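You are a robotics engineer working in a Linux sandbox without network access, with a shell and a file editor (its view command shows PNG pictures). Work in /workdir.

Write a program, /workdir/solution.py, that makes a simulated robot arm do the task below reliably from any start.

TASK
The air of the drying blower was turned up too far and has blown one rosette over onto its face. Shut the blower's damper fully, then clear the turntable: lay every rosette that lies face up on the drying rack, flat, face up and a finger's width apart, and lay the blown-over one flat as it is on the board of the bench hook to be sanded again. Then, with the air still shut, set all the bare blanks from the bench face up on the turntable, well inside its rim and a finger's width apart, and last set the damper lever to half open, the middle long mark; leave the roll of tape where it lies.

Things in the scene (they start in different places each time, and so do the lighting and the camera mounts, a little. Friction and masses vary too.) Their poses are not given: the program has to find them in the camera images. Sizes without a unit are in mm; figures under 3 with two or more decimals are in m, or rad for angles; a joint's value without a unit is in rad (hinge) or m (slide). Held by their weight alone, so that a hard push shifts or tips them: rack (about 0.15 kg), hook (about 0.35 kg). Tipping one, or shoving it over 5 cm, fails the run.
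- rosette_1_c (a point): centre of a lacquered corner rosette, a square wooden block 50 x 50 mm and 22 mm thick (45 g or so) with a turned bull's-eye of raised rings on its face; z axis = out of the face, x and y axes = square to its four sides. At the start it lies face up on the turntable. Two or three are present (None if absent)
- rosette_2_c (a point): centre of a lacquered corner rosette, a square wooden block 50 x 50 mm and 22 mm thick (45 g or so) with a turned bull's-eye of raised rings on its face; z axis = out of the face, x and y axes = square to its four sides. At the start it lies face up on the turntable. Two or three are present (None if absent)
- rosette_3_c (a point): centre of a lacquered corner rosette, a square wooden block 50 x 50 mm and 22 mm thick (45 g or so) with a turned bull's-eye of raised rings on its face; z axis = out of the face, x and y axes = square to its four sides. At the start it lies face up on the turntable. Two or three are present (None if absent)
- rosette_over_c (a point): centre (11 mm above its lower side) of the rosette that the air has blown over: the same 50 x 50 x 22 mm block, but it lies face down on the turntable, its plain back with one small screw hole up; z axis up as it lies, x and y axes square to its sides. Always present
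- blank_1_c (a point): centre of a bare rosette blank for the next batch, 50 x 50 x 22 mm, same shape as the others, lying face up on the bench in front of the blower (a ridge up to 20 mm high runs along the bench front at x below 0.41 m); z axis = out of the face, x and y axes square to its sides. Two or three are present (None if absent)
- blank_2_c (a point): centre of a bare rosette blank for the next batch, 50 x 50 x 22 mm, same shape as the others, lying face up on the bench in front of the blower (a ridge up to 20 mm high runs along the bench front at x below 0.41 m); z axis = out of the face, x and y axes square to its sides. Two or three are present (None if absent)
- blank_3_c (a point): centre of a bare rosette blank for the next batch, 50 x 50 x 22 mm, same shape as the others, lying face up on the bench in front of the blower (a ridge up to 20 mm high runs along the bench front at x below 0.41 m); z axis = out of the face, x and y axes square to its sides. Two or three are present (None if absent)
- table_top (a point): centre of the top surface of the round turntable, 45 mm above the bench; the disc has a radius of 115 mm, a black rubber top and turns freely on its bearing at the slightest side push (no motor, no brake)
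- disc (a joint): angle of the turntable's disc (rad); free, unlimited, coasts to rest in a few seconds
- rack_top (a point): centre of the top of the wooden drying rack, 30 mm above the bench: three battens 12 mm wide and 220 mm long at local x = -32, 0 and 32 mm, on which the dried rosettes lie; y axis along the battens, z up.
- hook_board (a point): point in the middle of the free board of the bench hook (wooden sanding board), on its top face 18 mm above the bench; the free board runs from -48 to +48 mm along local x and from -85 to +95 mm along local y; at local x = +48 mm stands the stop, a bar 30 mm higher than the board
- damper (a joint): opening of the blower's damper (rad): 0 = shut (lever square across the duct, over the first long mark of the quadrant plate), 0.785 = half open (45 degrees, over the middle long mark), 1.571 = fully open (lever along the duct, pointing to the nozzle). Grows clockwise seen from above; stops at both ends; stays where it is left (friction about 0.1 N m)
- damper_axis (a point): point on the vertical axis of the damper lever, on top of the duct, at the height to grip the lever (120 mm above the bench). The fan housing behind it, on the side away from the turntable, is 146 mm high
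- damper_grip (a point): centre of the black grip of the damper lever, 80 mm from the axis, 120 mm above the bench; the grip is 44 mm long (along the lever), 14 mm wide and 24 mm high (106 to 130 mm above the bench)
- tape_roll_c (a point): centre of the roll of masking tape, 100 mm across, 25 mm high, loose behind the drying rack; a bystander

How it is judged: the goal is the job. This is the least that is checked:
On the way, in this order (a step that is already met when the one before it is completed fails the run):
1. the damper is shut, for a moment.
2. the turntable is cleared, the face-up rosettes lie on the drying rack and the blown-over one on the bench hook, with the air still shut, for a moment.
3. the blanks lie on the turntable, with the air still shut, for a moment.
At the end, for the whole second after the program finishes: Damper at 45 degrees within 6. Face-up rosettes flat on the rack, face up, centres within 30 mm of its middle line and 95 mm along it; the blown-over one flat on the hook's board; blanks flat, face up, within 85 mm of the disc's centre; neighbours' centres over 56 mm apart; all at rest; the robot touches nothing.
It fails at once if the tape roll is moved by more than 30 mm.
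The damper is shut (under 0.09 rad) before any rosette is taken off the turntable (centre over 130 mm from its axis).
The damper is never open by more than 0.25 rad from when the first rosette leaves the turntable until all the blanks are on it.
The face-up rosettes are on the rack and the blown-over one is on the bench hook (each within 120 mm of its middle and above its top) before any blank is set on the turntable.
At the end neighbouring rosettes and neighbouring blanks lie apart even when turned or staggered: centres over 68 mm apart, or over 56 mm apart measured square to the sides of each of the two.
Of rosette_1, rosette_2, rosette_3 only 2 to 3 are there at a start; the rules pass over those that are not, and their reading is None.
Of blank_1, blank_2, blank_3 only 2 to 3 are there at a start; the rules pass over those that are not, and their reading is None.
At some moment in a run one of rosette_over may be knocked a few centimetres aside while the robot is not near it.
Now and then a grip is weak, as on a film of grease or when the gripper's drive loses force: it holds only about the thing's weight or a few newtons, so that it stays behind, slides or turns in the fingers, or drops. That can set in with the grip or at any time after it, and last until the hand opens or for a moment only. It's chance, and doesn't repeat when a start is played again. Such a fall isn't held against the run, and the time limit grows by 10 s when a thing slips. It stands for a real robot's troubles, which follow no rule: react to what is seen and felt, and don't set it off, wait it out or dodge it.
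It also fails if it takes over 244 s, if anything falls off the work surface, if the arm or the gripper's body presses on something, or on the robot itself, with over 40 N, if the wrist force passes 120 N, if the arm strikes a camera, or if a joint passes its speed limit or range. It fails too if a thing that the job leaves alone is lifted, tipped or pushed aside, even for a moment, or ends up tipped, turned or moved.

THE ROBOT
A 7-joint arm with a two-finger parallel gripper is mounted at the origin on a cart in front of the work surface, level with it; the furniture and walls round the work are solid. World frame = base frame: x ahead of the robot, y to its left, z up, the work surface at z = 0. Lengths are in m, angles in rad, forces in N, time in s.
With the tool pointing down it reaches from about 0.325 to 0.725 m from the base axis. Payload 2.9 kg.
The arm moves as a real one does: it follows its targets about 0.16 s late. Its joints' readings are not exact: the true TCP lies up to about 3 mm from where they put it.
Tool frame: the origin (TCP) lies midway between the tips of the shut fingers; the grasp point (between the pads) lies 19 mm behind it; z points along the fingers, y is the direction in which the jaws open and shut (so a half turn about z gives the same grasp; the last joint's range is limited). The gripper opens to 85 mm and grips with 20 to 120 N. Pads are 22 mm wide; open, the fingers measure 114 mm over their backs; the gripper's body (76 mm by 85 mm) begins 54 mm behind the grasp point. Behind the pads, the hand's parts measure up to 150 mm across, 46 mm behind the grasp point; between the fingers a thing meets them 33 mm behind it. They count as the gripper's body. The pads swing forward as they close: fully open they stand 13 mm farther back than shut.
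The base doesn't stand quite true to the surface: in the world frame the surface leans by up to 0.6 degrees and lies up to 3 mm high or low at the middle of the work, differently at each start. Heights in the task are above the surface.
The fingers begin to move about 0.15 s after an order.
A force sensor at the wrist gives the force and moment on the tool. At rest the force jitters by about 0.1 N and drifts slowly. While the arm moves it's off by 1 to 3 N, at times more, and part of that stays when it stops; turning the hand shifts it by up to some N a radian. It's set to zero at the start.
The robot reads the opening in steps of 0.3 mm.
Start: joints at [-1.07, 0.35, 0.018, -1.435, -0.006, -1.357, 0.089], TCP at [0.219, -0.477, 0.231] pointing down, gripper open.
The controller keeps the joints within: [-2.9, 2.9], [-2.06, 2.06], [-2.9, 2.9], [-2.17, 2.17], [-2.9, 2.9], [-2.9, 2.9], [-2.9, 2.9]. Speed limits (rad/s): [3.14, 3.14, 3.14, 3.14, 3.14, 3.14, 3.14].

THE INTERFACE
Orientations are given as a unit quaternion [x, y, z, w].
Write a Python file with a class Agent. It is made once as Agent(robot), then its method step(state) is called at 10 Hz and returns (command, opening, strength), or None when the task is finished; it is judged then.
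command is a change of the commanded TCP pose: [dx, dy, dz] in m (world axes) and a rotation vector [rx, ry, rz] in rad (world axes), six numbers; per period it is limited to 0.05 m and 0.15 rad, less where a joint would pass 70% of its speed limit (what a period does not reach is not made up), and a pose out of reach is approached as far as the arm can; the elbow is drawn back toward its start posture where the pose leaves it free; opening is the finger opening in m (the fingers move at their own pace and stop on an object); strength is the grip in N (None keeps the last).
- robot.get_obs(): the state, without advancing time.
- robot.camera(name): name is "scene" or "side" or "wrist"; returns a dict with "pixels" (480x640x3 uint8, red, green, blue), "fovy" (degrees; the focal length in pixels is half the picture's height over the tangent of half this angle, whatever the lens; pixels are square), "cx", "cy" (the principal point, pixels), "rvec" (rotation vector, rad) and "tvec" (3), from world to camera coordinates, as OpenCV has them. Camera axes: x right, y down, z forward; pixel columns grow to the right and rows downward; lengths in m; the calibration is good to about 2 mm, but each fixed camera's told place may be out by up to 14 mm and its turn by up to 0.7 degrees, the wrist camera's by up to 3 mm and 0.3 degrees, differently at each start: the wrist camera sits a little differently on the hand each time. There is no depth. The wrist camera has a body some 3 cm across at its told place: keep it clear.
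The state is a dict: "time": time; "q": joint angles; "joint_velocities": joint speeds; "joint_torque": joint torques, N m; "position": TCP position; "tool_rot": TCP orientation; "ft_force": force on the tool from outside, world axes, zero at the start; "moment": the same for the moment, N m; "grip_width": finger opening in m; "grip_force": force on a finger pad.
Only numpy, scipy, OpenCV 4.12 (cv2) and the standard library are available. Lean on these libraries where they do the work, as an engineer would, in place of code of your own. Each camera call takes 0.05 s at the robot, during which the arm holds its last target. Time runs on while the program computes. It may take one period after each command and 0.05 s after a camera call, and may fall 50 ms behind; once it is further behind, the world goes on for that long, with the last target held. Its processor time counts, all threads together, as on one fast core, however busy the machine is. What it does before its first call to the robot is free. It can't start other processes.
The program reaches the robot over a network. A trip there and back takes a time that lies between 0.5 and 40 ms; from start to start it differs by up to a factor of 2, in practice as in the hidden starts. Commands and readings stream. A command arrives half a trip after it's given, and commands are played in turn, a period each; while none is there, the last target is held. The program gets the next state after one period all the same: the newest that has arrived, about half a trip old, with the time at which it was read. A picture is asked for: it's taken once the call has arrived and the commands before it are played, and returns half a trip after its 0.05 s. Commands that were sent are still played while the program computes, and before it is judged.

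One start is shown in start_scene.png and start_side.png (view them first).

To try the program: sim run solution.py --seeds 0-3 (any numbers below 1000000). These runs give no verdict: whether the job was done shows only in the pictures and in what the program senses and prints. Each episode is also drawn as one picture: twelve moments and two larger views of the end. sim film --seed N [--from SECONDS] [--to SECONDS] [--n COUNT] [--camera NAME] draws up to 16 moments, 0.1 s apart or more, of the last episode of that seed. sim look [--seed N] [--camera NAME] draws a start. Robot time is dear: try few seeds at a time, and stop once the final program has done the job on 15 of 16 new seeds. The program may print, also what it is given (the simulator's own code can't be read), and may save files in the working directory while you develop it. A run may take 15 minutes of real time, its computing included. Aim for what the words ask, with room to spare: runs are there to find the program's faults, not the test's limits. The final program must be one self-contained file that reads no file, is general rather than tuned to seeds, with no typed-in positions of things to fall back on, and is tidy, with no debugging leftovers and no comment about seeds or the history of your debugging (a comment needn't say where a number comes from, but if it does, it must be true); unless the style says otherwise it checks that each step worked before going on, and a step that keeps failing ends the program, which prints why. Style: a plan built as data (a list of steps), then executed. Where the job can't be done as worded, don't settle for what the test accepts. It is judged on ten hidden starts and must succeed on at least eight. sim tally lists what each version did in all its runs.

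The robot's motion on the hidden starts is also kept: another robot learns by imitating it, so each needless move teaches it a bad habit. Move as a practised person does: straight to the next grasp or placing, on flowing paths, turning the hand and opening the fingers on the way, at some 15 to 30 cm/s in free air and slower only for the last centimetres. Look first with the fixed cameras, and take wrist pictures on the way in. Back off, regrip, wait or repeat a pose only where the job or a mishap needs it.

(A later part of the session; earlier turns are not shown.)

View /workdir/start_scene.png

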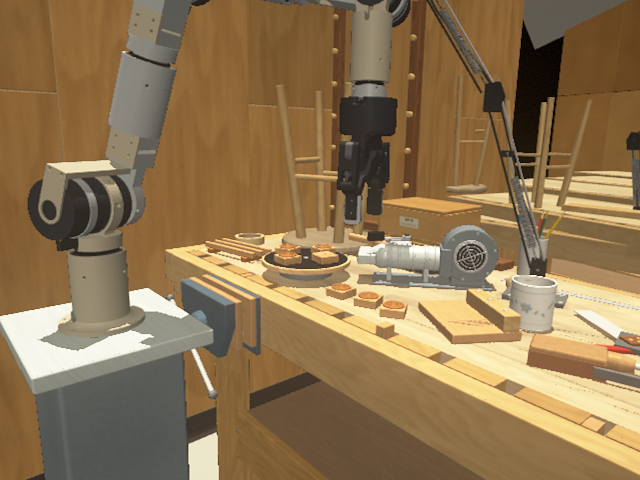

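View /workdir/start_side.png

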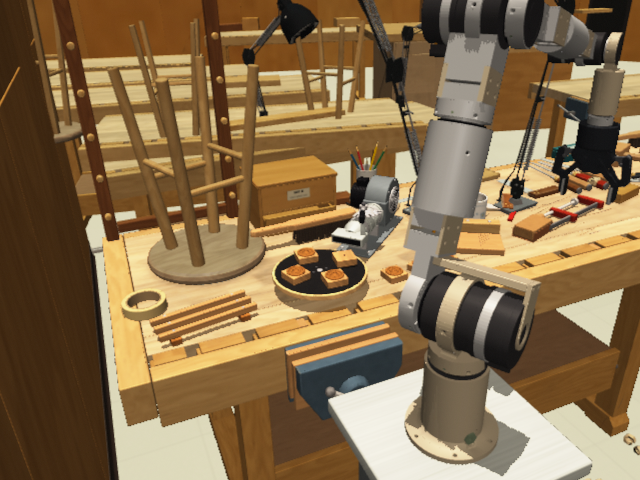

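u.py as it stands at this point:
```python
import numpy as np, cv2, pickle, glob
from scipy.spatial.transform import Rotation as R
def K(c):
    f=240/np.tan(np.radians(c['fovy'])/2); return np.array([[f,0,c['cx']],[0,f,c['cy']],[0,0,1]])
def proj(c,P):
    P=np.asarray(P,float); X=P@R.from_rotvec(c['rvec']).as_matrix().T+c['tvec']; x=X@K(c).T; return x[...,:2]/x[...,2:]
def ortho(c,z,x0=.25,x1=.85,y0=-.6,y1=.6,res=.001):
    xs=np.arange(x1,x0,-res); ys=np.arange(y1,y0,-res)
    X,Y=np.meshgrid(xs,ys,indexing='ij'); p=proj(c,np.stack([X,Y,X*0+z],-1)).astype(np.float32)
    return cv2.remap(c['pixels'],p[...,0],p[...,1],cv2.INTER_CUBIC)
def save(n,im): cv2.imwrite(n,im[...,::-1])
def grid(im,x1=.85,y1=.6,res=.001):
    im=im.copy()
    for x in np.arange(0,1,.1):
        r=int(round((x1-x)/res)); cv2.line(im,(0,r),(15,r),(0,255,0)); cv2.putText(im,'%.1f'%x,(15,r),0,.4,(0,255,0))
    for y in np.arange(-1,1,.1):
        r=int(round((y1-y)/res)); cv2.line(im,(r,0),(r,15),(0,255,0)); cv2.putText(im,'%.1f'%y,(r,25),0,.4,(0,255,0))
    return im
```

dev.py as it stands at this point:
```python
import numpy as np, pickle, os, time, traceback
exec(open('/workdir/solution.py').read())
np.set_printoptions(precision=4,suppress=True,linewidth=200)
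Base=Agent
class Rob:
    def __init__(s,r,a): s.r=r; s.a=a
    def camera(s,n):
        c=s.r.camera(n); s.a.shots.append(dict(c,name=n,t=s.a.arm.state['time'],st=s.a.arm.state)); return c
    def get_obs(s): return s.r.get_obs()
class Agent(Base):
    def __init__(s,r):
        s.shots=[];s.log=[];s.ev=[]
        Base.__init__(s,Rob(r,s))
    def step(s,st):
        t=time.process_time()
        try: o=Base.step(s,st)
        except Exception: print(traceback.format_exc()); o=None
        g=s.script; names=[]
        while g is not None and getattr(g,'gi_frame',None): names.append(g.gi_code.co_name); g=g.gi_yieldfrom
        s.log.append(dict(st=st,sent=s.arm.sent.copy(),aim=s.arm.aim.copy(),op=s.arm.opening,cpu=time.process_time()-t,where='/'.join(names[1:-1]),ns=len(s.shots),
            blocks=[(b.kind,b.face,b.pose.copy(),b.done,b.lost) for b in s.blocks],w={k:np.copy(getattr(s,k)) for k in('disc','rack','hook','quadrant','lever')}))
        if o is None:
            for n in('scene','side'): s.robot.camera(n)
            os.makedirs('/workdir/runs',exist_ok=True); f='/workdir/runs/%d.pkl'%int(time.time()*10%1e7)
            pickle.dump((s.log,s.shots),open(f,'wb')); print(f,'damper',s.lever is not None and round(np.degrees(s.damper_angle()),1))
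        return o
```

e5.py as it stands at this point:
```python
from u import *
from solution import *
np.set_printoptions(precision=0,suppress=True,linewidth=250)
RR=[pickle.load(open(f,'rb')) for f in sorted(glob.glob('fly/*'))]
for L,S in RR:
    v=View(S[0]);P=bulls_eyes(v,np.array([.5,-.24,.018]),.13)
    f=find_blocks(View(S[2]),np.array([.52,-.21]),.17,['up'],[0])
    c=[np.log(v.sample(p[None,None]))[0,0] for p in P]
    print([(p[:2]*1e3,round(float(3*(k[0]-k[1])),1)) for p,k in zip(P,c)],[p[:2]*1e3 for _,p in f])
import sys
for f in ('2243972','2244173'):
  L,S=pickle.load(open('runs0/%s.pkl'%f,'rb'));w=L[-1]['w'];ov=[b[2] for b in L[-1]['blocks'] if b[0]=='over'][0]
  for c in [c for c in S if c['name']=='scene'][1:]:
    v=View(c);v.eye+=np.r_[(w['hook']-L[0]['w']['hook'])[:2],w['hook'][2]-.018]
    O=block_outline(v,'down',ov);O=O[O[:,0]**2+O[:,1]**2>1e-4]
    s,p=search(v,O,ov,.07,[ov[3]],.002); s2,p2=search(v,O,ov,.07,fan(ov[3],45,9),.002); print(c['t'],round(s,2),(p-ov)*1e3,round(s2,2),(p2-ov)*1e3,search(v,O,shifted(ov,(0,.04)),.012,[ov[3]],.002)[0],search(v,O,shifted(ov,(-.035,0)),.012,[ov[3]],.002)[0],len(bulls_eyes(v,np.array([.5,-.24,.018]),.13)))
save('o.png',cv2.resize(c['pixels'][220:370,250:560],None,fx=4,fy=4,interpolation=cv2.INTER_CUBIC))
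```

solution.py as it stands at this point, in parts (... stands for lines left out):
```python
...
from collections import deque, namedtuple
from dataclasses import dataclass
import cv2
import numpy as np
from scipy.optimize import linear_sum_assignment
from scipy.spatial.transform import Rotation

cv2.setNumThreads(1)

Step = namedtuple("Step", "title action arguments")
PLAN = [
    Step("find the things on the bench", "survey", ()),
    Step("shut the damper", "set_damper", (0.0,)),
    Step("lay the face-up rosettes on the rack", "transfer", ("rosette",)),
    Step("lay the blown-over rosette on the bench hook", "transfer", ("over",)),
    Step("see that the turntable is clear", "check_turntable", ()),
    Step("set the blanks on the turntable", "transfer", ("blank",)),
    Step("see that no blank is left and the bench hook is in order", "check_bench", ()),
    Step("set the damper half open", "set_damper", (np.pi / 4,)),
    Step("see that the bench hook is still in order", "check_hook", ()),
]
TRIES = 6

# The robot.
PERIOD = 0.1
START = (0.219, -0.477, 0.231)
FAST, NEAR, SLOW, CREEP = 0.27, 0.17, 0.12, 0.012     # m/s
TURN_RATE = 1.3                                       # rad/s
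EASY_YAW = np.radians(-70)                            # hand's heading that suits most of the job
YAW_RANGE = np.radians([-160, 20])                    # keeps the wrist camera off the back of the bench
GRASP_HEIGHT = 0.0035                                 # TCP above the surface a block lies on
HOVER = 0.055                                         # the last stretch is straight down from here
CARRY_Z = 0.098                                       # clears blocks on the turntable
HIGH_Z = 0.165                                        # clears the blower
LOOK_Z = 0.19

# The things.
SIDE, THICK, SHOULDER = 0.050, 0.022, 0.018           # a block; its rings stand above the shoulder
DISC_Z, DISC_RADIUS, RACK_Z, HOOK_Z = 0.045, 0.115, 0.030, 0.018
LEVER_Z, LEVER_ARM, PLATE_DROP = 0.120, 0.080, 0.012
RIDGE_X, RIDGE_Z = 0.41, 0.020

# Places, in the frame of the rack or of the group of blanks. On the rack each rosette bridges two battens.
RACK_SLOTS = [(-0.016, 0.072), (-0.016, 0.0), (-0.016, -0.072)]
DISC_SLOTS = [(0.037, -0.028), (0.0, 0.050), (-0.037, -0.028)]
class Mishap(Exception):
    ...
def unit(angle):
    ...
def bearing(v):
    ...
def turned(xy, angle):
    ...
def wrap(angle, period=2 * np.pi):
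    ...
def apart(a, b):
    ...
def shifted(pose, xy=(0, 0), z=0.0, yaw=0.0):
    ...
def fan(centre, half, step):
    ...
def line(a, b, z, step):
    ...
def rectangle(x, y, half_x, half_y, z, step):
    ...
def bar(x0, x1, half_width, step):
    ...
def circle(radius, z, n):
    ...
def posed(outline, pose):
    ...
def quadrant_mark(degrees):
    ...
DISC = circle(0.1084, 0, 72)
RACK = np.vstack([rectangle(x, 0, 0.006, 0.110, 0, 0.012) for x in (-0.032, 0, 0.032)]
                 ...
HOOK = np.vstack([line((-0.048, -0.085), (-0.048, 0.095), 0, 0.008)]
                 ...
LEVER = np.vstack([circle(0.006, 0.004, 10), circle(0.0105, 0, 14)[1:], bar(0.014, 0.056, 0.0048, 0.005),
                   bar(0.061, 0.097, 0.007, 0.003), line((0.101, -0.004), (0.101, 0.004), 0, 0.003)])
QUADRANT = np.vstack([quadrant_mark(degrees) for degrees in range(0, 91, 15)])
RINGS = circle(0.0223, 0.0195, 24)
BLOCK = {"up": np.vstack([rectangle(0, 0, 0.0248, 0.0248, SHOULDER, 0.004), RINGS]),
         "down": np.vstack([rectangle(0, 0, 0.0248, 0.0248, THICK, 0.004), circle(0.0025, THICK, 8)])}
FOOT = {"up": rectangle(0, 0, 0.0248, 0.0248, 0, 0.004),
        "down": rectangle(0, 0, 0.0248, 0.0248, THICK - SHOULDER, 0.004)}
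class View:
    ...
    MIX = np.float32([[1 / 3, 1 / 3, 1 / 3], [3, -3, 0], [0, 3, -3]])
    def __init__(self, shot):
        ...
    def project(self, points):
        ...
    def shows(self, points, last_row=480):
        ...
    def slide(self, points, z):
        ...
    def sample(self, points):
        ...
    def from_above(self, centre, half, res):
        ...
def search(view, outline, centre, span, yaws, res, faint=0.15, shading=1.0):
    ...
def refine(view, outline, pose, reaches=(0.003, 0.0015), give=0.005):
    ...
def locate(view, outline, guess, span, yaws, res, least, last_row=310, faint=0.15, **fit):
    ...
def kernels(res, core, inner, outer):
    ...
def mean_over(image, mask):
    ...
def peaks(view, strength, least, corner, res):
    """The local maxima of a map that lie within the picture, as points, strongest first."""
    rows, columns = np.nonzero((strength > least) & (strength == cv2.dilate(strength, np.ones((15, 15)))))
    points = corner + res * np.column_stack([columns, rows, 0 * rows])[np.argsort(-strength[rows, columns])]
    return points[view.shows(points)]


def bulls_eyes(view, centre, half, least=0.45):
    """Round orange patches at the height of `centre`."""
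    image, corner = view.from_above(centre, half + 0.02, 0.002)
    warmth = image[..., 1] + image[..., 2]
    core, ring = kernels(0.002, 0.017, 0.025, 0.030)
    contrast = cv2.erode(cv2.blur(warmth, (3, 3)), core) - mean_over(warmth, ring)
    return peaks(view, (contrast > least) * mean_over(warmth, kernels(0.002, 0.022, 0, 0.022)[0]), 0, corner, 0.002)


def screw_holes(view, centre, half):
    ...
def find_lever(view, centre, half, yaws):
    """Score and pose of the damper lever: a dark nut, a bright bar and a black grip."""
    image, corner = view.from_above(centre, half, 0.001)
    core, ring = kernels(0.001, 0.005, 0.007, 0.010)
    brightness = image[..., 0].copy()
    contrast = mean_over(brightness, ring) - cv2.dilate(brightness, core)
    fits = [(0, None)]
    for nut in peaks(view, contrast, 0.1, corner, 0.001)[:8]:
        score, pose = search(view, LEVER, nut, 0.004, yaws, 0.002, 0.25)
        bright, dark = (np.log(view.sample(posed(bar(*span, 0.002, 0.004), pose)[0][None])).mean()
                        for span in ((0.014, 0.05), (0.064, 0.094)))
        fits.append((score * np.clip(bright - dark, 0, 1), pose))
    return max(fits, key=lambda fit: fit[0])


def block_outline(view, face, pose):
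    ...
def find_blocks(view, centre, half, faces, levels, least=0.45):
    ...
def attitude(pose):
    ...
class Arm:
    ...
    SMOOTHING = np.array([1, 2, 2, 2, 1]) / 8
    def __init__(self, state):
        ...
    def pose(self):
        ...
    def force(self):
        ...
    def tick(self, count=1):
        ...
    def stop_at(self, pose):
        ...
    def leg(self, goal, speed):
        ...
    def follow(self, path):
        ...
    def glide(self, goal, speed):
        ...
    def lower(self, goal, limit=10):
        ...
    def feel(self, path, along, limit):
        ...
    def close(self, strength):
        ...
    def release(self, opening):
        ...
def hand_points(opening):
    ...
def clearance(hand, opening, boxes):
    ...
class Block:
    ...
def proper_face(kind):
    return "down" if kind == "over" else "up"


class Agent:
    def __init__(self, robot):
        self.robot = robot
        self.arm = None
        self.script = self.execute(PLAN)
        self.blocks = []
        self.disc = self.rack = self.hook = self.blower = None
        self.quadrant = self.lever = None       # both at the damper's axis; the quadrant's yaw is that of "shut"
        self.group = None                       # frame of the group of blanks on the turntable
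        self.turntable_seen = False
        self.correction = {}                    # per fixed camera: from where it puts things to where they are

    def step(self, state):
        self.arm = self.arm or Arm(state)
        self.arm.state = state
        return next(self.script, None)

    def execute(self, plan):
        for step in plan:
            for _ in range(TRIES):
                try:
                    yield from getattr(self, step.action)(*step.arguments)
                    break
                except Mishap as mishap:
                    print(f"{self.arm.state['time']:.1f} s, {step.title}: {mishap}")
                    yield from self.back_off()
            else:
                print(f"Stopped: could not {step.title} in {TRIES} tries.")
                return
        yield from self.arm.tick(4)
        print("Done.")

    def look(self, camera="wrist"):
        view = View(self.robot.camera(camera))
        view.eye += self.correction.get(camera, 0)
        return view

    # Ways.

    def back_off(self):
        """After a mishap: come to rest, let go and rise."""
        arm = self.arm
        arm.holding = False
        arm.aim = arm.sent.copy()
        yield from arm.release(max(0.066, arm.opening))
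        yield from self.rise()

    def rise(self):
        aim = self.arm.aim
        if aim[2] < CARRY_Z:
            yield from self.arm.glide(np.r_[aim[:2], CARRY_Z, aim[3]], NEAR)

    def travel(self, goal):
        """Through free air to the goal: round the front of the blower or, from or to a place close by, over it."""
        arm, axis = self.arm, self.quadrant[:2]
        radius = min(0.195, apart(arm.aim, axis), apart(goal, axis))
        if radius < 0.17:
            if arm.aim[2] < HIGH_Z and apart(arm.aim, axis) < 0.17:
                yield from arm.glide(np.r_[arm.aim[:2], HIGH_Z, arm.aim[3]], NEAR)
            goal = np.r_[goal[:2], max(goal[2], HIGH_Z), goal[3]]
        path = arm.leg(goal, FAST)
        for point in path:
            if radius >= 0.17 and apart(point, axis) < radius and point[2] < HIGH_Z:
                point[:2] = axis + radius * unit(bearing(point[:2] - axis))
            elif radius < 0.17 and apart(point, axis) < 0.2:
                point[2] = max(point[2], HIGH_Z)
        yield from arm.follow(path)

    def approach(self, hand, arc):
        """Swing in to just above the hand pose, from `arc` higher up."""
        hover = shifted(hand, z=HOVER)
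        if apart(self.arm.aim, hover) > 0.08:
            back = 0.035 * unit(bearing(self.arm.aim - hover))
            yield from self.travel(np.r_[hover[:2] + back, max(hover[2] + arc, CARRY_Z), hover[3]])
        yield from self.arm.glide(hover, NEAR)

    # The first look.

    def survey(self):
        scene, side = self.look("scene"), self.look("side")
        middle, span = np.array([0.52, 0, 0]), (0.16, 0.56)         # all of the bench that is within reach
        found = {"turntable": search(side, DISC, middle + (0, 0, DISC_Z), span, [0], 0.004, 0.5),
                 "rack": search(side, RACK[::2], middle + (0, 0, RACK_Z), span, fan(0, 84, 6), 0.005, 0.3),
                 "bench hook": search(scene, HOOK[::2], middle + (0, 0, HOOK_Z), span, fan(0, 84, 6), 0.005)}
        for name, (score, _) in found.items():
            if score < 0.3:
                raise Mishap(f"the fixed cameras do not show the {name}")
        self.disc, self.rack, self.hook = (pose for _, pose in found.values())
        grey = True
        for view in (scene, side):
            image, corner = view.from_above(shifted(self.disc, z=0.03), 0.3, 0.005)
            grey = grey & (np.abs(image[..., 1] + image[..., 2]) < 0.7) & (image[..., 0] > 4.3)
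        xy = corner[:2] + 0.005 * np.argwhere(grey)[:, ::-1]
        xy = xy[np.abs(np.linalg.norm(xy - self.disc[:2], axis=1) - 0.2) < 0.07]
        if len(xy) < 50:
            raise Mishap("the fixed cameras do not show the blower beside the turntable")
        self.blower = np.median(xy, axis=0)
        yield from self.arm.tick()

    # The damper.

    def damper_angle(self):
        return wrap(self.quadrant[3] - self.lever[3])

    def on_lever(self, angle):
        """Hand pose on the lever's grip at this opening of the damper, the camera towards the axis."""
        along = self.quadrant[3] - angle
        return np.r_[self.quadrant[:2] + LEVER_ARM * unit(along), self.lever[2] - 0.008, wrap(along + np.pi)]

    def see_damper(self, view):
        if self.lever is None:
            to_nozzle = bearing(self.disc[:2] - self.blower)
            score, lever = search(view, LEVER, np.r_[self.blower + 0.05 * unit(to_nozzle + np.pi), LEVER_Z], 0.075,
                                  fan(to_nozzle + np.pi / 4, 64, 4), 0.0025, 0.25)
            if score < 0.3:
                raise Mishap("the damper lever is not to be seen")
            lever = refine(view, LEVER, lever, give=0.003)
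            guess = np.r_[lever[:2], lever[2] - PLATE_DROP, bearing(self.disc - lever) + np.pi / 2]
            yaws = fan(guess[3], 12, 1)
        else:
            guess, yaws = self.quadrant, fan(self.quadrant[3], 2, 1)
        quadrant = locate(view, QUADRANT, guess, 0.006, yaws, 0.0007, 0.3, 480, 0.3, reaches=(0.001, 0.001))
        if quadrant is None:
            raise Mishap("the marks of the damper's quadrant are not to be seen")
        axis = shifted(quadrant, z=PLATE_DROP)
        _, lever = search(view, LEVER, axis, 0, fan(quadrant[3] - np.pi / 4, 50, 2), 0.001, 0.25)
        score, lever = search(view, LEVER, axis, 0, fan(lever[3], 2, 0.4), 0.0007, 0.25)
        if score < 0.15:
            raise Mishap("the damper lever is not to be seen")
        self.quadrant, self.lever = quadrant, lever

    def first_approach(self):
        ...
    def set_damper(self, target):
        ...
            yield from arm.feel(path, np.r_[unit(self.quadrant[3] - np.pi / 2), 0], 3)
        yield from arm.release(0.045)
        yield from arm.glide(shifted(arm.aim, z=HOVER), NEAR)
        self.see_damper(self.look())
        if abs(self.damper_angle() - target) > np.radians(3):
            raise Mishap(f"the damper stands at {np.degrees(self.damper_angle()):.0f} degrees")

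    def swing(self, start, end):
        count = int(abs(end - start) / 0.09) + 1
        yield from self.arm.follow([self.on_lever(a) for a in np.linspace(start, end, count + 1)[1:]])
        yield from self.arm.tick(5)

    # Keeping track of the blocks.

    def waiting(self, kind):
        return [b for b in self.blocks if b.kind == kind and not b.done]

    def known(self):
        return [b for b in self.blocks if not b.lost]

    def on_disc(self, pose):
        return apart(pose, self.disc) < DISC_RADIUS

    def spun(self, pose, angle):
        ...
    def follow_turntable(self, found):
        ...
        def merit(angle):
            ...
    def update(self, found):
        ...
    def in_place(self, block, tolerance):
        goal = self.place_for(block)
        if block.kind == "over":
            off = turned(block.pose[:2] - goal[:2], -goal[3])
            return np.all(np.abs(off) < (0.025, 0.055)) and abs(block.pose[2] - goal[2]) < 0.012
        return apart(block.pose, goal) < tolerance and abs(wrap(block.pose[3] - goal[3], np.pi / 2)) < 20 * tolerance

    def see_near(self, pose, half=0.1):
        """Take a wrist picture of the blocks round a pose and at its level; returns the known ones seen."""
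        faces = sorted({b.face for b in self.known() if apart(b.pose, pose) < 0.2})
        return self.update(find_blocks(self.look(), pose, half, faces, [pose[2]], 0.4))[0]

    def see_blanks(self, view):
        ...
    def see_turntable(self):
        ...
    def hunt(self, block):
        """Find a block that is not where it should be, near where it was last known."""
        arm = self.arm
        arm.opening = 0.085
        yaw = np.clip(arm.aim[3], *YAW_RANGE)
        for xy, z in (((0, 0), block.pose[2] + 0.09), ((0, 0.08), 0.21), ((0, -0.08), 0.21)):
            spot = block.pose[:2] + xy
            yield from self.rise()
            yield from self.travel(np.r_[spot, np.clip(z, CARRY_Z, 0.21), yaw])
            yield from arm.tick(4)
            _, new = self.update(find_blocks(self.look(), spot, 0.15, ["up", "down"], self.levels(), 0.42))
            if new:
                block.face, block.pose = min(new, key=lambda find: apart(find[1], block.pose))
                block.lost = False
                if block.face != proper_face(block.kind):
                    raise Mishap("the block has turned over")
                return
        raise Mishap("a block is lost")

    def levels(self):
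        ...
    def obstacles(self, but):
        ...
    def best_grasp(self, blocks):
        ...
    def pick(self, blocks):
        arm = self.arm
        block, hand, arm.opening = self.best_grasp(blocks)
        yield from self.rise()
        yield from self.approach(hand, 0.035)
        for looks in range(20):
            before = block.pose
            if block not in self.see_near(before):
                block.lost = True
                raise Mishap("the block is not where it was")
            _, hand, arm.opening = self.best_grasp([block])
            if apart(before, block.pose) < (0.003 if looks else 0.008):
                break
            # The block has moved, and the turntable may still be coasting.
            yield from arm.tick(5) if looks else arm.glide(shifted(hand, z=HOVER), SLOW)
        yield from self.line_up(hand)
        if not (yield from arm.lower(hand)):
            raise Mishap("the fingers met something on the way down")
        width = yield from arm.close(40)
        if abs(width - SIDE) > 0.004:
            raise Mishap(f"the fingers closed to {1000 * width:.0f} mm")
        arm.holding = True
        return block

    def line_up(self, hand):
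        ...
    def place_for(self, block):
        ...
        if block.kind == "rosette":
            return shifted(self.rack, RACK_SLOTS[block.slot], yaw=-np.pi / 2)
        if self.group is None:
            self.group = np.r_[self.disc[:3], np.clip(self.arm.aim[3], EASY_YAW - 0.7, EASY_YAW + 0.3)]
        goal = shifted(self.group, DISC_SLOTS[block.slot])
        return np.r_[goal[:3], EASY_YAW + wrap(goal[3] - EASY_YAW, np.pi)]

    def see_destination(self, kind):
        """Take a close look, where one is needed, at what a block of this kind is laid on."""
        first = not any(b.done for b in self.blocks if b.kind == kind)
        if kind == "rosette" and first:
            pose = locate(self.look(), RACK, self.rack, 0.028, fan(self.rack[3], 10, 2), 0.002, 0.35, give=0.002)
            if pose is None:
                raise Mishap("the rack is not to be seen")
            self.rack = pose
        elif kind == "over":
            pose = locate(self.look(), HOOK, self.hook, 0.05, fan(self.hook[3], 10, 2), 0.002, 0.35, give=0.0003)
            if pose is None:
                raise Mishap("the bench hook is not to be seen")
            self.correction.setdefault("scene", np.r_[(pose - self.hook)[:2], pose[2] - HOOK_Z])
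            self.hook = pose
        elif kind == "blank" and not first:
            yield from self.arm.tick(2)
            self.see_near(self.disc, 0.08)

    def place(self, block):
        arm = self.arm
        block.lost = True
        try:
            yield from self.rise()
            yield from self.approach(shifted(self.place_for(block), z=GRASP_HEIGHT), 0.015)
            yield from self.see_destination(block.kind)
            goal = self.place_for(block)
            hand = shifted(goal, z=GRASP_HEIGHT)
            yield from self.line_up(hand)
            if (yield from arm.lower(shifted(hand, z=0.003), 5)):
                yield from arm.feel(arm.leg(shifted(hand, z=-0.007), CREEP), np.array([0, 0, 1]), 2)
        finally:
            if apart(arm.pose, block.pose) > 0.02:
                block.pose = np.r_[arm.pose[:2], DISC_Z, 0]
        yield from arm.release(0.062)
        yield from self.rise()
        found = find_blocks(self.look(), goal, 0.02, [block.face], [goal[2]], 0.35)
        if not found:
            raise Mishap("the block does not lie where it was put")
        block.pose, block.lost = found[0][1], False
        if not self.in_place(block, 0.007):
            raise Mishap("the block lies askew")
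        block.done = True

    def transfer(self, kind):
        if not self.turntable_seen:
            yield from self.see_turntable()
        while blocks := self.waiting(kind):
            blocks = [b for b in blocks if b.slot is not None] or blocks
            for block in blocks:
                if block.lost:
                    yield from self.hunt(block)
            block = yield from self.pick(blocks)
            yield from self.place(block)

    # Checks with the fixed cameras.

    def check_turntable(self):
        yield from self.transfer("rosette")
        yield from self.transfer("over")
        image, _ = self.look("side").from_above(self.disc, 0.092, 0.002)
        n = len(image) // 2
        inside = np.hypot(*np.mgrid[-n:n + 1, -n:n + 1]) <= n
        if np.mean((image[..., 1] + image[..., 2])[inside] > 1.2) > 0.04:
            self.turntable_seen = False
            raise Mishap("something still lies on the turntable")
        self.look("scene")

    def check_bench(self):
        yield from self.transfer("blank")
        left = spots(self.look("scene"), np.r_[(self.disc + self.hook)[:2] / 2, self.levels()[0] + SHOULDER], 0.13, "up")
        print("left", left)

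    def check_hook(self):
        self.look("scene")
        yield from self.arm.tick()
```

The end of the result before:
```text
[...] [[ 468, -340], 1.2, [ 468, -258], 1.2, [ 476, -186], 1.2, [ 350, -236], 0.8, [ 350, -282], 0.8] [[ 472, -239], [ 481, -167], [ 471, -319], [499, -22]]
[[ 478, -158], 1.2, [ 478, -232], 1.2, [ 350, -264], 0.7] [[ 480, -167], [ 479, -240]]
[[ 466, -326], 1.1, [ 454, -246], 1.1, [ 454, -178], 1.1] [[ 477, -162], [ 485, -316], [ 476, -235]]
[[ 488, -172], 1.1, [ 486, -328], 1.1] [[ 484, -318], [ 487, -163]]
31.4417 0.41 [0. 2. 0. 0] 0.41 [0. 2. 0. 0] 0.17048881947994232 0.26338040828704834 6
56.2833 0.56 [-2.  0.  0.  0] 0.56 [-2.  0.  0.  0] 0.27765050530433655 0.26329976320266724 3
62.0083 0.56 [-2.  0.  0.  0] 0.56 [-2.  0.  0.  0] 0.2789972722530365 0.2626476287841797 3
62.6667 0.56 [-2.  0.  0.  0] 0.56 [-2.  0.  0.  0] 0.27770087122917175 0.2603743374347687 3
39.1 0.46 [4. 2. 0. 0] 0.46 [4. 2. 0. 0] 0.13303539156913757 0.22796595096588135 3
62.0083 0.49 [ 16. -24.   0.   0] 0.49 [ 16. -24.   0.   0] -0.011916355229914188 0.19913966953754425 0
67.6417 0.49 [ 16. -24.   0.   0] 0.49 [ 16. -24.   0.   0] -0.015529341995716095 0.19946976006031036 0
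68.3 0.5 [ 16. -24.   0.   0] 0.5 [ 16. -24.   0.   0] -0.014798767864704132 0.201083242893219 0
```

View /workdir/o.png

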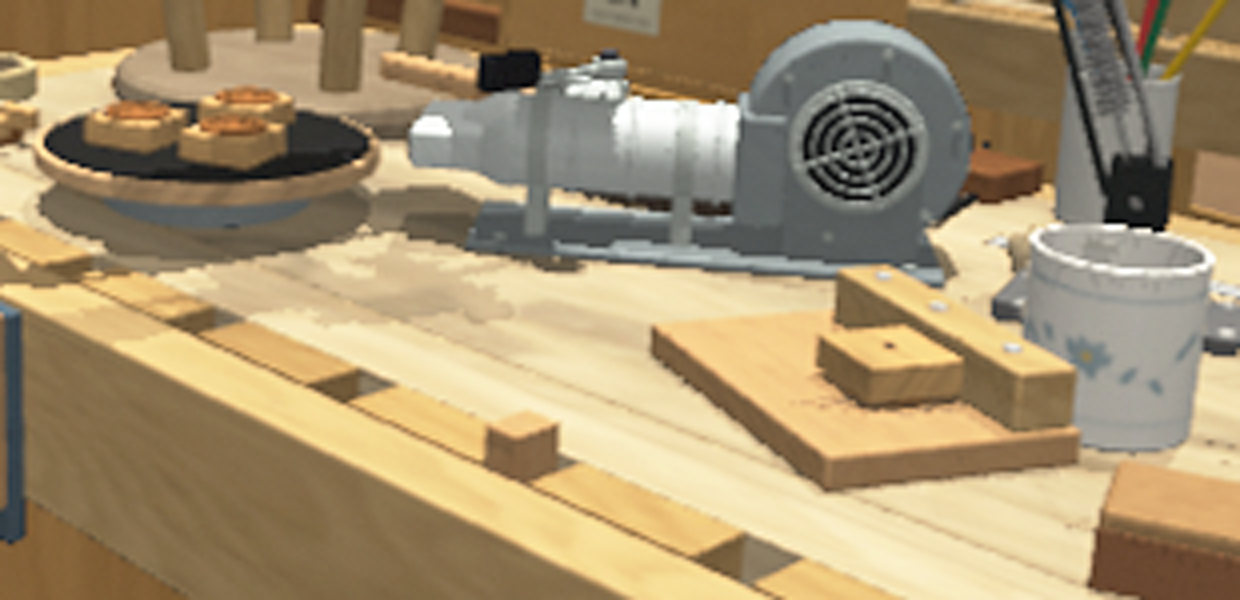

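```bash
cd /workdir; python3 - <<'E'
exec(open('ed.py').read())
rep('''    rows, columns = np.nonzero((strength > least) & (strength == cv2.dilate(strength, np.ones((15, 15)))))
''','''    top = (strength > least) & (strength == cv2.dilate(strength, np.ones((15, 15))))
    rows, columns = np.nonzero(np.pad(top[8:-8, 8:-8], 8))
''')
rep("def bulls_eyes(view, centre, half, least=0.45)","def bulls_eyes(view, centre, half)")
rep("(contrast > least) * mean_over","(contrast > 0.45) * mean_over")
rep('''    """Score and pose of the damper lever: a dark nut, a bright bar and a black grip."""''','''    """Pose of the damper lever (a dark nut, a bright bar and a black grip), or None."""''')
rep("fits = [(0, None)]","fits = [(0.35, None)]")
rep('''        fits.append((score * np.clip(bright - dark, 0, 1), pose))
    return max(fits, key=lambda fit: fit[0])''','''        fits.append((score * np.clip(bright - dark, 0, 1), pose))
    return max(fits, key=lambda fit: fit[0])[1]''')
rep('''    # Ways.
''','''    def sight(self, read, what):
        """What `read` makes of a wrist picture taken under way or, failing that, of one taken at rest."""
        for wait in (0, 6):
            yield from self.arm.tick(wait)
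            result = read(self.look())
            if result is not None:
                return result
        raise Mishap(f"{what} is not to be seen")

    # Ways.
''')
between("    def survey(","    # The damper.",'''    def survey(self):
        """The turntable, the blower beside it, the bench hook on the blower's side and the rack on the other."""
        scene, side = self.look("scene"), self.look("side")

        def find(name, view, outline, z, y0, y1, yaws, res, *edges):
            centre = np.array([np.mean(REACH_X), (y0 + y1) / 2, z])
            score, pose = search(view, outline, centre, (np.ptp(REACH_X) / 2, abs(y1 - y0) / 2), yaws, res, *edges)
            if score < 0.25:
                raise Mishap(f"the fixed cameras do not show the {name}")
            return pose

        self.disc = find("turntable", side, DISC, DISC_Z, -REACH_Y, REACH_Y, [0], 0.004, 0.5)
        grey = True
        for view in (scene, side):
            image, corner = view.from_above(shifted(self.disc, z=0.03), 0.3, 0.005)
            warmth = image[..., 1] + image[..., 2]
            grey = grey & (warmth < 0.6 * np.percentile(warmth, 70)) & (image[..., 0] > 4.3)
        xy = corner[:2] + 0.005 * np.argwhere(grey)[:, ::-1]
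        xy = xy[np.abs(np.linalg.norm(xy - self.disc[:2], axis=1) - 0.2) < 0.07]
        if len(xy) < 50:
            raise Mishap("the fixed cameras do not show the blower beside the turntable")
        self.blower = np.median(xy, axis=0)
        y, way = self.disc[1], np.sign(self.blower[1] - self.disc[1])
        self.rack = find("rack", side, RACK, RACK_Z, y - way * 0.2, -way * REACH_Y, fan(0, 36, 3), 0.003, 0.2, 0.5)
        self.hook = find("bench hook", scene, HOOK, HOOK_Z, self.blower[1] + way * 0.1, way * REACH_Y,
                         fan(way * np.pi / 4, 45, 3), 0.003, 0.15, 0.5)
        self.first_glimpse = self.glimpse_blanks(scene)
        yield from self.arm.tick()

    def glimpse_blanks(self, scene):
        """Bull's-eyes that the scene camera shows on the bench between the turntable and the bench hook."""
        points = bulls_eyes(scene, np.r_[(self.disc + self.hook)[:2] / 2, SHOULDER], 0.16)
        return [p for p in points if p[0] > RIDGE_X and apart(p, self.disc) > DISC_RADIUS]

''')
rep("LOOK_Z = 0.19\n","LOOK_Z = 0.19\nREACH_X, REACH_Y = (0.38, 0.66), 0.56                 # the part of the bench that the hand can work on\n")
between("    def see_damper(","    def swing(",'''    def spot_lever(self, view):
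        """A first idea of the lever, and of the quadrant from the duct's pointing at the turntable."""
        to_nozzle = bearing(self.disc[:2] - self.blower)
        lever = find_lever(view, np.r_[self.blower - 0.05 * unit(to_nozzle), LEVER_Z], 0.1, fan(to_nozzle + np.pi / 4, 66, 3))
        if lever is not None:
            self.lever = refine(view, LEVER, lever, give=0.002)
            self.quadrant = np.r_[shifted(self.lever, z=-PLATE_DROP)[:3], bearing(self.disc - lever) + np.pi / 2]
        return lever

    def read_damper(self, view):
        """The damper's opening, from the lever's direction against the quadrant's marks; None if they do not show."""
        quadrant = locate(view, QUADRANT, self.quadrant, 0.006, fan(self.quadrant[3], 12, 1), 0.0007, 0.3, 480, 0.3,
                          reaches=(0.001, 0.001), give=0.002)
        if quadrant is None:
            return None
        axis = shifted(quadrant, z=PLATE_DROP)
        _, lever = search(view, LEVER, axis, 0, fan(quadrant[3] - np.pi / 4, 50, 2), 0.001, 0.25)
        score, lever = search(view, LEVER, axis, 0, fan(lever[3], 2, 0.4), 0.0007, 0.25)
        if score < 0.15:
            return None
        self.quadrant, self.lever = quadrant, lever
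        return self.damper_angle()

    def first_approach(self):
        """Head for the blower, seeing the blanks on the way, and find the lever."""
        arm = self.arm
        heading = bearing(self.blower - self.disc[:2])
        path = arm.leg(np.r_[self.blower - 0.02 * unit(heading), LOOK_Z + 0.02, wrap(heading + 0.3)], FAST)
        yield from arm.follow(path[:-5])
        view = self.look()
        yield from arm.follow(path[-5:-3])
        self.see_blanks(view)
        yield from arm.follow(path[-3:])
        yield from self.sight(self.spot_lever, "the damper lever")

    def set_damper(self, target):
        arm = self.arm
        if self.lever is None:
            yield from self.first_approach()
        arm.opening = 0.045
        yield from self.approach(self.on_lever(self.damper_angle()), 0.01)
        angle = yield from self.sight(self.read_damper, "the damper's quadrant")
        yield from self.line_up(self.on_lever(angle))
        if not (yield from arm.lower(self.on_lever(angle))):
            raise Mishap("the fingers met something above the lever")
        if not 0.008 < (yield from arm.close(20)) < 0.022:
            raise Mishap("the fingers missed the lever")
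        if target > 0:
            yield from self.swing(angle, target)
        else:
            yield from self.swing(angle, 0.02)
            to_stop = [self.on_lever(a) for a in np.arange(0.01, -0.09, -0.012)]
            yield from arm.feel(to_stop, np.r_[unit(self.quadrant[3] - np.pi / 2), 0], 3)
        yield from arm.release(0.045)
        yield from arm.glide(shifted(arm.aim, z=HOVER), NEAR)
        angle = yield from self.sight(self.read_damper, "the damper's quadrant")
        if abs(angle - target) > np.radians(3):
            raise Mishap(f"the damper stands at {np.degrees(angle):.0f} degrees")

''')
between("    def see_near(","    def hunt(",'''    def see_near(self, view, pose, half=0.1):
        """Update the blocks round a pose and at its level, adding any missed so far; returns the known ones seen."""
        seen, new = self.update(find_blocks(view, pose, half, ["up", "down"], [pose[2]]))
        if not any(b.lost for b in self.blocks):
            for face, found in new:
                if face == "up" and self.group is None and self.on_disc(found) and self.on_disc(pose):
                    self.blocks.append(Block("rosette", face, found))
        return seen

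    def see_blanks(self, view):
        """List the blanks. They also tell how far off the scene camera is, and so where the bench hook stands."""
        _, new = self.update(find_blocks(view, (self.disc + self.hook) / 2, 0.17, ["up"], [0.0]))
        self.blocks += [Block("blank", *find) for find in new if apart(find[1], self.disc) > DISC_RADIUS + 0.02]
        blanks = [b.pose[:3] + (0, 0, SHOULDER) for b in self.waiting("blank")]
        if "scene" not in self.correction and len(blanks) == len(self.first_glimpse) > 0:
            self.correction["scene"] = np.mean(blanks, axis=0) - np.mean(self.first_glimpse, axis=0)
            self.hook[:3] += self.correction["scene"]

    def read_disc(self, view):
        """Find the turntable and list what lies on it."""
        disc = locate(view, DISC, self.disc, 0.05, [0], 0.002, 0.35, faint=0.5, reaches=(0.008, 0.002))
        if disc is None:
            return None
        if "side" not in self.correction:
            self.correction["side"] = (disc - self.disc)[:3]
            self.rack[:3] += self.correction["side"]
            rack = locate(view, RACK, self.rack, 0.07, fan(self.rack[3], 8, 2), 0.002, 0.55, 400, give=0.0003)
            self.rack = self.rack if rack is None else rack
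        self.disc = disc
        self.blocks = [b for b in self.blocks if not self.on_disc(b.pose)]
        for face, pose in find_blocks(view, disc, DISC_RADIUS, ["up", "down"], [disc[2]]):
            if self.on_disc(pose):
                self.blocks.append(Block("rosette" if face == "up" else "over", face, pose))
        return disc

    def see_turntable(self):
        yaw = np.clip(self.arm.aim[3], EASY_YAW - 0.6, EASY_YAW + 0.6)
        self.arm.opening = 0.085
        yield from self.rise()
        yield from self.travel(np.r_[self.disc[:2] - 0.04 * unit(yaw), LOOK_Z, yaw])
        yield from self.arm.tick(2)
        yield from self.sight(self.read_disc, "the turntable")

''')
rep('''            if block not in self.see_near(before):
                block.lost = True
                raise Mishap("the block is not where it was")
''','''            try:
                yield from self.sight(lambda view: block in self.see_near(view, before) or None, "the block")
            except Mishap:
                block.lost = True
                raise
''')
between("    def see_destination(","    def place(",'''    def see_destination(self, kind):
        """Take a close look, where one is needed, at what a block of this kind is laid on."""
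        first = not any(b.done for b in self.blocks if b.kind == kind)
        if kind == "rosette" and first:
            self.rack = yield from self.sight(lambda view: locate(
                view, RACK, self.rack, 0.07, fan(self.rack[3], 10, 2), 0.002, 0.5, 260, give=0.002), "the rack")
        elif kind == "over":
            self.hook = yield from self.sight(lambda view: locate(
                view, HOOK, self.hook, 0.06, fan(self.hook[3], 12, 2), 0.002, 0.35, 260, give=0.0003), "the bench hook")
        elif kind == "blank" and not first:
            yield from self.arm.tick(2)
            self.see_near(self.look(), self.disc, 0.08)

''')
between("    def transfer(",None,'''    def transfer(self, kind):
        if kind == "over" and not any(b.kind == kind for b in self.blocks):
            self.blocks.append(Block(kind, "down", self.disc.copy(), lost=True))
        while blocks := self.waiting(kind):
            blocks = [b for b in blocks if b.slot is not None] or blocks
            for block in blocks:
                if block.lost:
                    yield from self.hunt(block)
            block = yield from self.pick(blocks)
            yield from self.place(block)

    # Checks with the fixed cameras. The hand goes to look only if they show something amiss.

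    def check_turntable(self):
        image, _ = self.look("side").from_above(self.disc, 0.092, 0.002)
        inside, _ = kernels(0.002, 0.092, 0, 0.002 * (len(image) // 2 + 0.5))
        woodiness = image.sum(axis=2)
        woodiness[inside == 0] = np.inf
        standing_out = woodiness - cv2.erode(cv2.blur(np.minimum(woodiness, 20), (9, 9)), np.ones((35, 35)))
        if np.mean(standing_out[inside > 0] > 1.5) > 0.03:
            yield from self.see_turntable()
        yield from self.transfer("rosette")
        yield from self.transfer("over")

    def check_bench(self):
        for point in self.glimpse_blanks(self.look("scene")):
            if len(self.done("blank")) < len(DISC_SLOTS):
                yield from self.look_from(point, LOOK_Z)
                self.see_blanks(self.look())
        yield from self.transfer("blank")

    def check_hook(self):
        block, = self.done("over") or self.waiting("over")
        if block.done:
            scene = self.look("scene")
            outline = block_outline(scene, "down", block.pose)
            score, pose = search(scene, outline, block.pose, 0.07, fan(block.pose[3], 45, 5), 0.002)
            if score < 0.3 or not self.in_place(Block("over", "down", pose), 0.0):
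                block.lost, block.done = True, False
        if block.lost:
            yield from self.hunt(block)
            block.done = self.in_place(block, 0.0)
        yield from self.transfer("over")
''')
rep('''    def known(self):''','''    def done(self, kind):
        return [b for b in self.blocks if b.kind == kind and b.done]

    def known(self):''')
rep("first = not any(b.done for b in self.blocks if b.kind == kind)","first = not self.done(kind)")
between("    def hunt(","            _, new = self.update(find_blocks(self.look(), spot",'''    def look_from(self, point, z):
        """Bring the hand to rest above a point."""
        arm = self.arm
        arm.opening = 0.085
        yield from self.rise()
        yield from self.travel(np.r_[point[:2], max(z, CARRY_Z), np.clip(arm.aim[3], *YAW_RANGE)])
        yield from arm.tick(4)

    def hunt(self, block):
        """Find a block that is not where it should be, near where it was last known."""
        for xy, z in (((0, 0), block.pose[2] + 0.09), ((0, 0.08), 0.21), ((0, -0.08), 0.21)):
            spot = block.pose[:2] + xy
            yield from self.look_from(spot, z)
''')
rep("        self.turntable_seen = False\n        self.correction","        self.first_glimpse = []                 # the blanks, as the scene camera showed them at the start\n        self.correction")
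between("PLAN = [","TRIES",'''PLAN = [
    Step("find the things on the bench", "survey", ()),
    Step("shut the damper", "set_damper", (0.0,)),
    Step("see what lies on the turntable", "see_turntable", ()),
    Step("lay the face-up rosettes on the rack", "transfer", ("rosette",)),
    Step("lay the blown-over rosette on the bench hook", "transfer", ("over",)),
    Step("make sure that the turntable is clear", "check_turntable", ()),
    Step("set the blanks on the turntable", "transfer", ("blank",)),
    Step("make sure that no blank is left", "check_bench", ()),
    Step("make sure that the rosette lies on the bench hook", "check_hook", ()),
    Step("set the damper half open", "set_damper", (np.pi / 4,)),
    Step("make sure that the rosette still lies on the bench hook", "check_hook", ()),
]
''')
done()
E
cat > e6.py <<'E'
from u import *
from solution import *
import time
np.set_printoptions(precision=0,suppress=True,linewidth=250)
U=np.array([1e3,1e3,1e3,57.3])
RR=[pickle.load(open(f,'rb')) for f in sorted(glob.glob('fly/*'))]; T=pickle.load(open('truth.pkl','rb'))
def empt(v,disc):
    image,_=v.from_above(disc,.092,.002)
    inside,_=kernels(0.002, 0.092, 0, 0.002 * (len(image) // 2 + 0.5))
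    w=image.sum(axis=2); w[inside==0]=np.inf
    so=w - cv2.erode(cv2.blur(np.minimum(w, 20), (9, 9)), np.ones((35, 35)))
    return round(np.mean(so[inside>0]>1.5),3)
for (L,S),(disc,rack) in zip(RR,T):
    class Rb:
        def camera(s,n): return S[0 if n=='scene' else 1]
    A=Agent(Rb());t=time.time();A.step(L[0]['st']);t=time.time()-t; V=[View(c) for c in S[:9]]
    o='t%.1f bl%s rack%s'%(t,A.blower*1e3,((A.rack+disc-A.disc-rack)*U)[[0,1,3]])
    A.see_blanks(V[2]); o+=' n%d/%d hook%s'%(len(A.blocks),len(A.first_glimpse),A.hook*U)
    A.spot_lever(V[3]); o+=' dam %.0f'%np.degrees(A.damper_angle()); o+=' %.0f'%np.degrees(A.read_damper(V[4]))
    A.read_disc(V[5]); o+=' '+''.join(b.kind[0] for b in A.blocks)+' rack%s'%((A.rack-rack)*U)
    r=locate(V[7],RACK,A.rack,.07,fan(A.rack[3],10,2),.002,.5,260,give=.002); o+=' %s'%((r-rack)*U)
    V[1].eye+=A.correction['side']; print(o,empt(V[1],disc))
for f in ('2243584','2243972','2244173'):
  L,S=pickle.load(open('runs0/%s.pkl'%f,'rb'))
  print([empt(View(c),L[0]['w']['disc']) for c in S if c['name']=='side'])
E
OMP_NUM_THREADS=1 python3 e6.py | sed 's/\. / /g;s/\.\]/]/g;s/  */ /g'
```

```text
Traceback (most recent call last):
  File "/workdir/e6.py", line 19, in <module>
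    A.spot_lever(V[3]); o+=' dam %.0f'%np.degrees(A.damper_angle()); o+=' %.0f'%np.degrees(A.read_damper(V[4]))
                                                  ~~~~~~~~~~~~~~^^
  File "/workdir/solution.py", line 586, in damper_angle
    return wrap(self.quadrant[3] - self.lever[3])
                ~~~~~~~~~~~~~^^^
TypeError: 'NoneType' object is not subscriptable
```

```bash
cd /workdir; sed -i "s/    A.spot_lever(V\[3\]); o+=/    if A.spot_lever(V[3]) is None: o+=' MISS';A.spot_lever(V[4])\n    if A.lever is None: print(o);continue\n    o+=/" e6.py; OMP_NUM_THREADS=1 python3 e6.py | sed 's/\. / /g;s/\.\]/]/g;s/  */ /g'
```

```text
AttributeError: 'NoneType' object has no attribute 'degrees'

The above exception was the direct cause of the following exception:

Traceback (most recent call last):
  File "/workdir/e6.py", line 21, in <module>
    o+=' dam %.0f'%np.degrees(A.damper_angle()); o+=' %.0f'%np.degrees(A.read_damper(V[4]))
                                                            ~~~~~~~~~~^^^^^^^^^^^^^^^^^^^^^
TypeError: loop of ufunc does not support argument 0 of type NoneType which has no callable degrees method
```

```bash
cd /workdir; sed -i "s/np.degrees(A.read_damper(V\[4\]))/np.degrees(A.read_damper(V[4]) or np.nan)/" e6.py; OMP_NUM_THREADS=1 python3 e6.py | sed 's/\. / /g;s/\.\]/]/g;s/  */ /g'
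```

```text
t0.5 bl[ 543 -141] rack[-32 -11 1] n3/3 hook[ 529 -451 18 -30] MISS dam 131 nan bbbrror rack[ 7 -3 4 -0] [0 1 4 0] 0.553
t0.4 bl[ 617 -166] rack[-8 3 3] n2/2 hook[ 535 -445 19 -36] dam 57 63 bbrrro rack[-8 3 3 3] [ 0 3 1 -0] 0.597
t0.2 bl[ 595 -146] rack[-31 -12 2] n2/2 hook[ 538 -454 19 -36] dam 74 75 bborr rack[-31 -12 6 2] [1 1 4 0] 0.506
t0.2 bl[ 564 -174] rack[-1 3 1] n3/3 hook[ 534 -444 17 -27] dam 54 56 bbbrorr rack[ 5 -1 1 -0] [-0 3 0 -0] 0.469
t0.2 bl[ 580 -173] rack[4 4 1] n3/3 hook[ 531 -432 17 -42] dam 78 76 bbbrro rack[ 6 3 -2 -0] [-0 3 -0 -0] 0.42
t0.2 bl[ 581 -141] rack[2 4 0] n2/2 hook[ 548 -434 18 -36] dam 65 62 bbrro rack[ 4 -0 4 -0] [ 0 1 1 -0] 0.445
t0.2 bl[ 547 -171] rack[-25 -7 -2] n2/2 hook[ 527 -445 17 -36] MISS dam 126 nan bbrror rack[ 7 -3 2 -0] [ 0 0 3 -0] 0.57
t0.2 bl[ 561 -148] rack[-6 7 0] n3/3 hook[ 528 -431 18 -24] dam 84 82 bbbror rack[ 4 1 -0 0] [-1 7 -1 -0] 0.473
t0.2 bl[ 568 -170] rack[-3 5 0] n3/3 hook[ 544 -432 17 -42] dam 85 80 bbbrrro rack[-3 5 5 0] [ 1 0 2 -0] 0.646
t0.2 bl[ 576 -139] rack[-1 -1 2] n3/3 hook[ 527 -440 18 -33] dam 77 72 bbborrr rack[ 8 -3 4 -0] [ 0 0 2 -0] 0.573
0.0 s, find the things on the bench: the fixed cameras do not show the rack
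Traceback (most recent call last):
  File "/workdir/e6.py", line 17, in <module>
    o='t%.1f bl%s rack%s'%(t,A.blower*1e3,((A.rack+disc-A.disc-rack)*U)[[0,1,3]])
                                            ~~~~~~^~~~~
TypeError: unsupported operand type(s) for +: 'NoneType' and 'float'
```

```bash
cd /workdir; python3 - <<'E'
exec(open('ed.py').read())
rep("(warmth < 0.6 * np.percentile(warmth, 70))","(warmth < np.percentile(warmth, 5) + 0.45)")
rep("if score < 0.25:","if score < 0.15:")
done()
E
OMP_NUM_THREADS=1 python3 e6.py | sed 's/\. / /g;s/\.\]/]/g;s/  */ /g'
```

```text
t0.3 bl[ 613 -161] rack[-32 -11 1] n3/3 hook[ 529 -453 18 -30] dam 89 82 bbbrror rack[ 7 -3 4 -0] [0 1 4 0] 0.553
t0.3 bl[ 637 -161] rack[-8 3 3] n2/2 hook[ 535 -445 19 -36] dam 57 63 bbrrro rack[-8 3 3 3] [ 0 3 1 -0] 0.597
t0.2 bl[ 605 -146] rack[-31 -12 2] n2/2 hook[ 538 -454 19 -36] dam 74 75 bborr rack[-31 -12 6 2] [1 1 4 0] 0.506
t0.2 bl[ 579 -184] rack[-1 3 1] n3/3 hook[ 534 -443 17 -27] dam 54 56 bbbrorr rack[ 5 -1 1 -0] [-0 3 0 -0] 0.469
t0.2 bl[ 615 -163] rack[4 4 1] n3/3 hook[ 531 -433 17 -42] dam 75 76 bbbrro rack[ 6 3 -2 -0] [-0 3 -0 -0] 0.42
t0.2 bl[ 601 -156] rack[2 4 0] n2/2 hook[ 548 -436 18 -36] dam 60 62 bbrro rack[ 4 -0 4 -0] [ 0 1 1 -0] 0.445
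t0.2 bl[ 577 -166] rack[-25 -7 -2] n2/2 hook[ 527 -443 17 -36] dam 70 71 bbrror rack[ 7 -3 2 -0] [ 0 0 3 -0] 0.57
t0.2 bl[ 591 -153] rack[-6 7 0] n3/3 hook[ 528 -434 18 -24] dam 83 81 bbbror rack[ 4 1 -0 0] [-1 7 -1 -0] 0.473
t0.2 bl[ 603 -160] rack[-3 5 0] n3/3 hook[ 548 -431 18 -42] dam 83 80 bbbrrro rack[-3 5 5 0] [ 1 0 2 -0] 0.646
t0.2 bl[ 614 -149] rack[-1 -1 2] n3/3 hook[ 527 -442 18 -33] dam 77 72 bbborrr rack[ 8 -3 4 -0] [ 0 0 2 -0] 0.573
t0.2 bl[ 598 -168] rack[-34 -22 1] n2/2 hook[ 531 -430 18 -30] dam 63 59 bbrro rack[ 2 -1 3 -0] [-1 6 0 -0] 0.423
t0.2 bl[ 612 -178] rack[-5 4 2] n3/3 hook[ 527 -435 18 -36] dam 67 70 bbbror rack[ 5 -0 -0 -0] [-0 4 -1 0] 0.507
t0.3 bl[ 595 -165] rack[ 1 -5 1] n3/3 hook[ 527 -444 18 -33] dam 85 78 bbbror rack[ 4 1 -1 -0] [-0 2 -1 -0] 0.493
t0.2 bl[ 587 -148] rack[ 0 0 -1] n2/2 hook[ 543 -430 16 -30] dam 69 69 bborrr rack[ 4 -1 0 0] [-0 3 -1 -0] 0.489
t0.2 bl[ 595 -155] rack[1 7 2] n3/3 hook[ 534 -432 18 -36] dam 76 78 bbbrro rack[1 7 1 2] [-0 5 1 -0] 0.329
t0.2 bl[ 587 -172] rack[-2 2 0] n2/2 hook[ 525 -454 18 -42] dam 65 61 bbrro rack[11 -6 -1 -1] [-0 4 -1 0] 0.37
[np.float64(0.212), np.float64(0.0), np.float64(0.0), np.float64(0.0), np.float64(0.0), np.float64(0.0), np.float64(0.0), np.float64(0.0)]
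[np.float64(0.373), np.float64(0.003), np.float64(0.553)]
[np.float64(0.591), np.float64(0.168), np.float64(0.171), np.float64(0.0), np.float64(0.554)]
```

```bash
cd /workdir; sed -i 's/0.002, 0.55, 400/0.002, 0.45, 400/' solution.py; time sim run dev.py --seeds 10,11,21,27,30,34,36,37 2>&1 | grep -v drawn
```

```text
seed 10: ran (48.78 s, 0.24 s of it while the program computed)
  peaks (forces smoothed over 0.04 s; joint_speed as a share of its limit): {'wrist_N': 39.89, 'joint_speed': 0.48}
  printed:
    29.8 s, lay the blown-over rosette on the bench hook: the block does not lie where it was put
    30.8 s, lay the blown-over rosette on the bench hook: the block has turned over
    35.5 s, lay the blown-over rosette on the bench hook: the block does not lie where it was put
    41.1 s, lay the blown-over rosette on the bench hook: the block does not lie where it was put
    42.2 s, lay the blown-over rosette on the bench hook: the block has turned over
    46.8 s, lay the blown-over rosette on the bench hook: the block does not lie where it was put
    Stopped: could not lay the blown-over rosette on the bench hook in 6 tries.
    /workdir/runs/2252747.pkl damper -0.6
seed 11: ran (64.82 s, 0.23 s of it while the program computed)
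  peaks (forces smoothed over 0.04 s; joint_speed as a share of its limit): {'wrist_N': 23.72, 'joint_speed': 0.49}
  printed:
    8.1 s, shut the damper: the damper stands at 4 degrees
    Done.
    /workdir/runs/2253525.pkl damper 45.8
seed 21: ran (79.03 s, 0.19 s of it while the program computed)
  peaks (forces smoothed over 0.04 s; joint_speed as a share of its limit): {'wrist_N': 20.44, 'joint_speed': 0.48}
  printed:
    73.5 s, set the damper half open: the damper stands at 42 degrees
    Done.
    /workdir/runs/2253347.pkl damper 44.2
seed 27: ran (58.53 s, 0.21 s of it while the program computed)
  peaks (forces smoothed over 0.04 s; joint_speed as a share of its limit): {'wrist_N': 24.55, 'joint_speed': 0.51}
  printed:
    Done.
    /workdir/runs/2252996.pkl damper 45.0
seed 30: ran (67.28 s, 0.24 s of it while the program computed)
  peaks (forces smoothed over 0.04 s; joint_speed as a share of its limit): {'wrist_N': 23.53, 'joint_speed': 0.49}
  printed:
    26.7 s, lay the blown-over rosette on the bench hook: the block slipped out of the fingers
    37.1 s, set the blanks on the turntable: the block is not to be seen
    Done.
    /workdir/runs/2254929.pkl damper 44.2
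seed 34: ran (66.46 s, 0.23 s of it while the program computed)
  peaks (forces smoothed over 0.04 s; joint_speed as a share of its limit): {'wrist_N': 28.62, 'joint_speed': 0.51}
  printed:
    8.0 s, shut the damper: the damper stands at 4 degrees
    12.1 s, shut the damper: the damper stands at 4 degrees
    Done.
    /workdir/runs/2254791.pkl damper 44.6
seed 36: ran (56.24 s, 0.16 s of it while the program computed)
  peaks (forces smoothed over 0.04 s; joint_speed as a share of its limit): {'wrist_N': 15.02, 'joint_speed': 0.52}
  printed:
    41.5 s, set the blanks on the turntable: the block slipped out of the fingers
    Done.
    /workdir/runs/2254779.pkl damper 42.6
seed 37: ran (53.18 s, 0.18 s of it while the program computed)
  peaks (forces smoothed over 0.04 s; joint_speed as a share of its limit): {'wrist_N': 32.27, 'joint_speed': 0.65}
  printed:
    36.9 s, lay the blown-over rosette on the bench hook: the block does not lie where it was put
    38.0 s, lay the blown-over rosette on the bench hook: the block has turned over
    42.6 s, lay the blown-over rosette on the bench hook: the block does not lie where it was put
    45.7 s, lay the blown-over rosette on the bench hook: a block is lost
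    48.6 s, lay the blown-over rosette on the bench hook: a block is lost
    51.5 s, lay the blown-over rosette on the bench hook: a block is lost
    Stopped: could not lay the blown-over rosette on the bench hook in 6 tries.
    /workdir/runs/2254787.pkl damper 0.2
8 run

real	6m6.851s
user	0m0.042s
sys	0m0.009s
```

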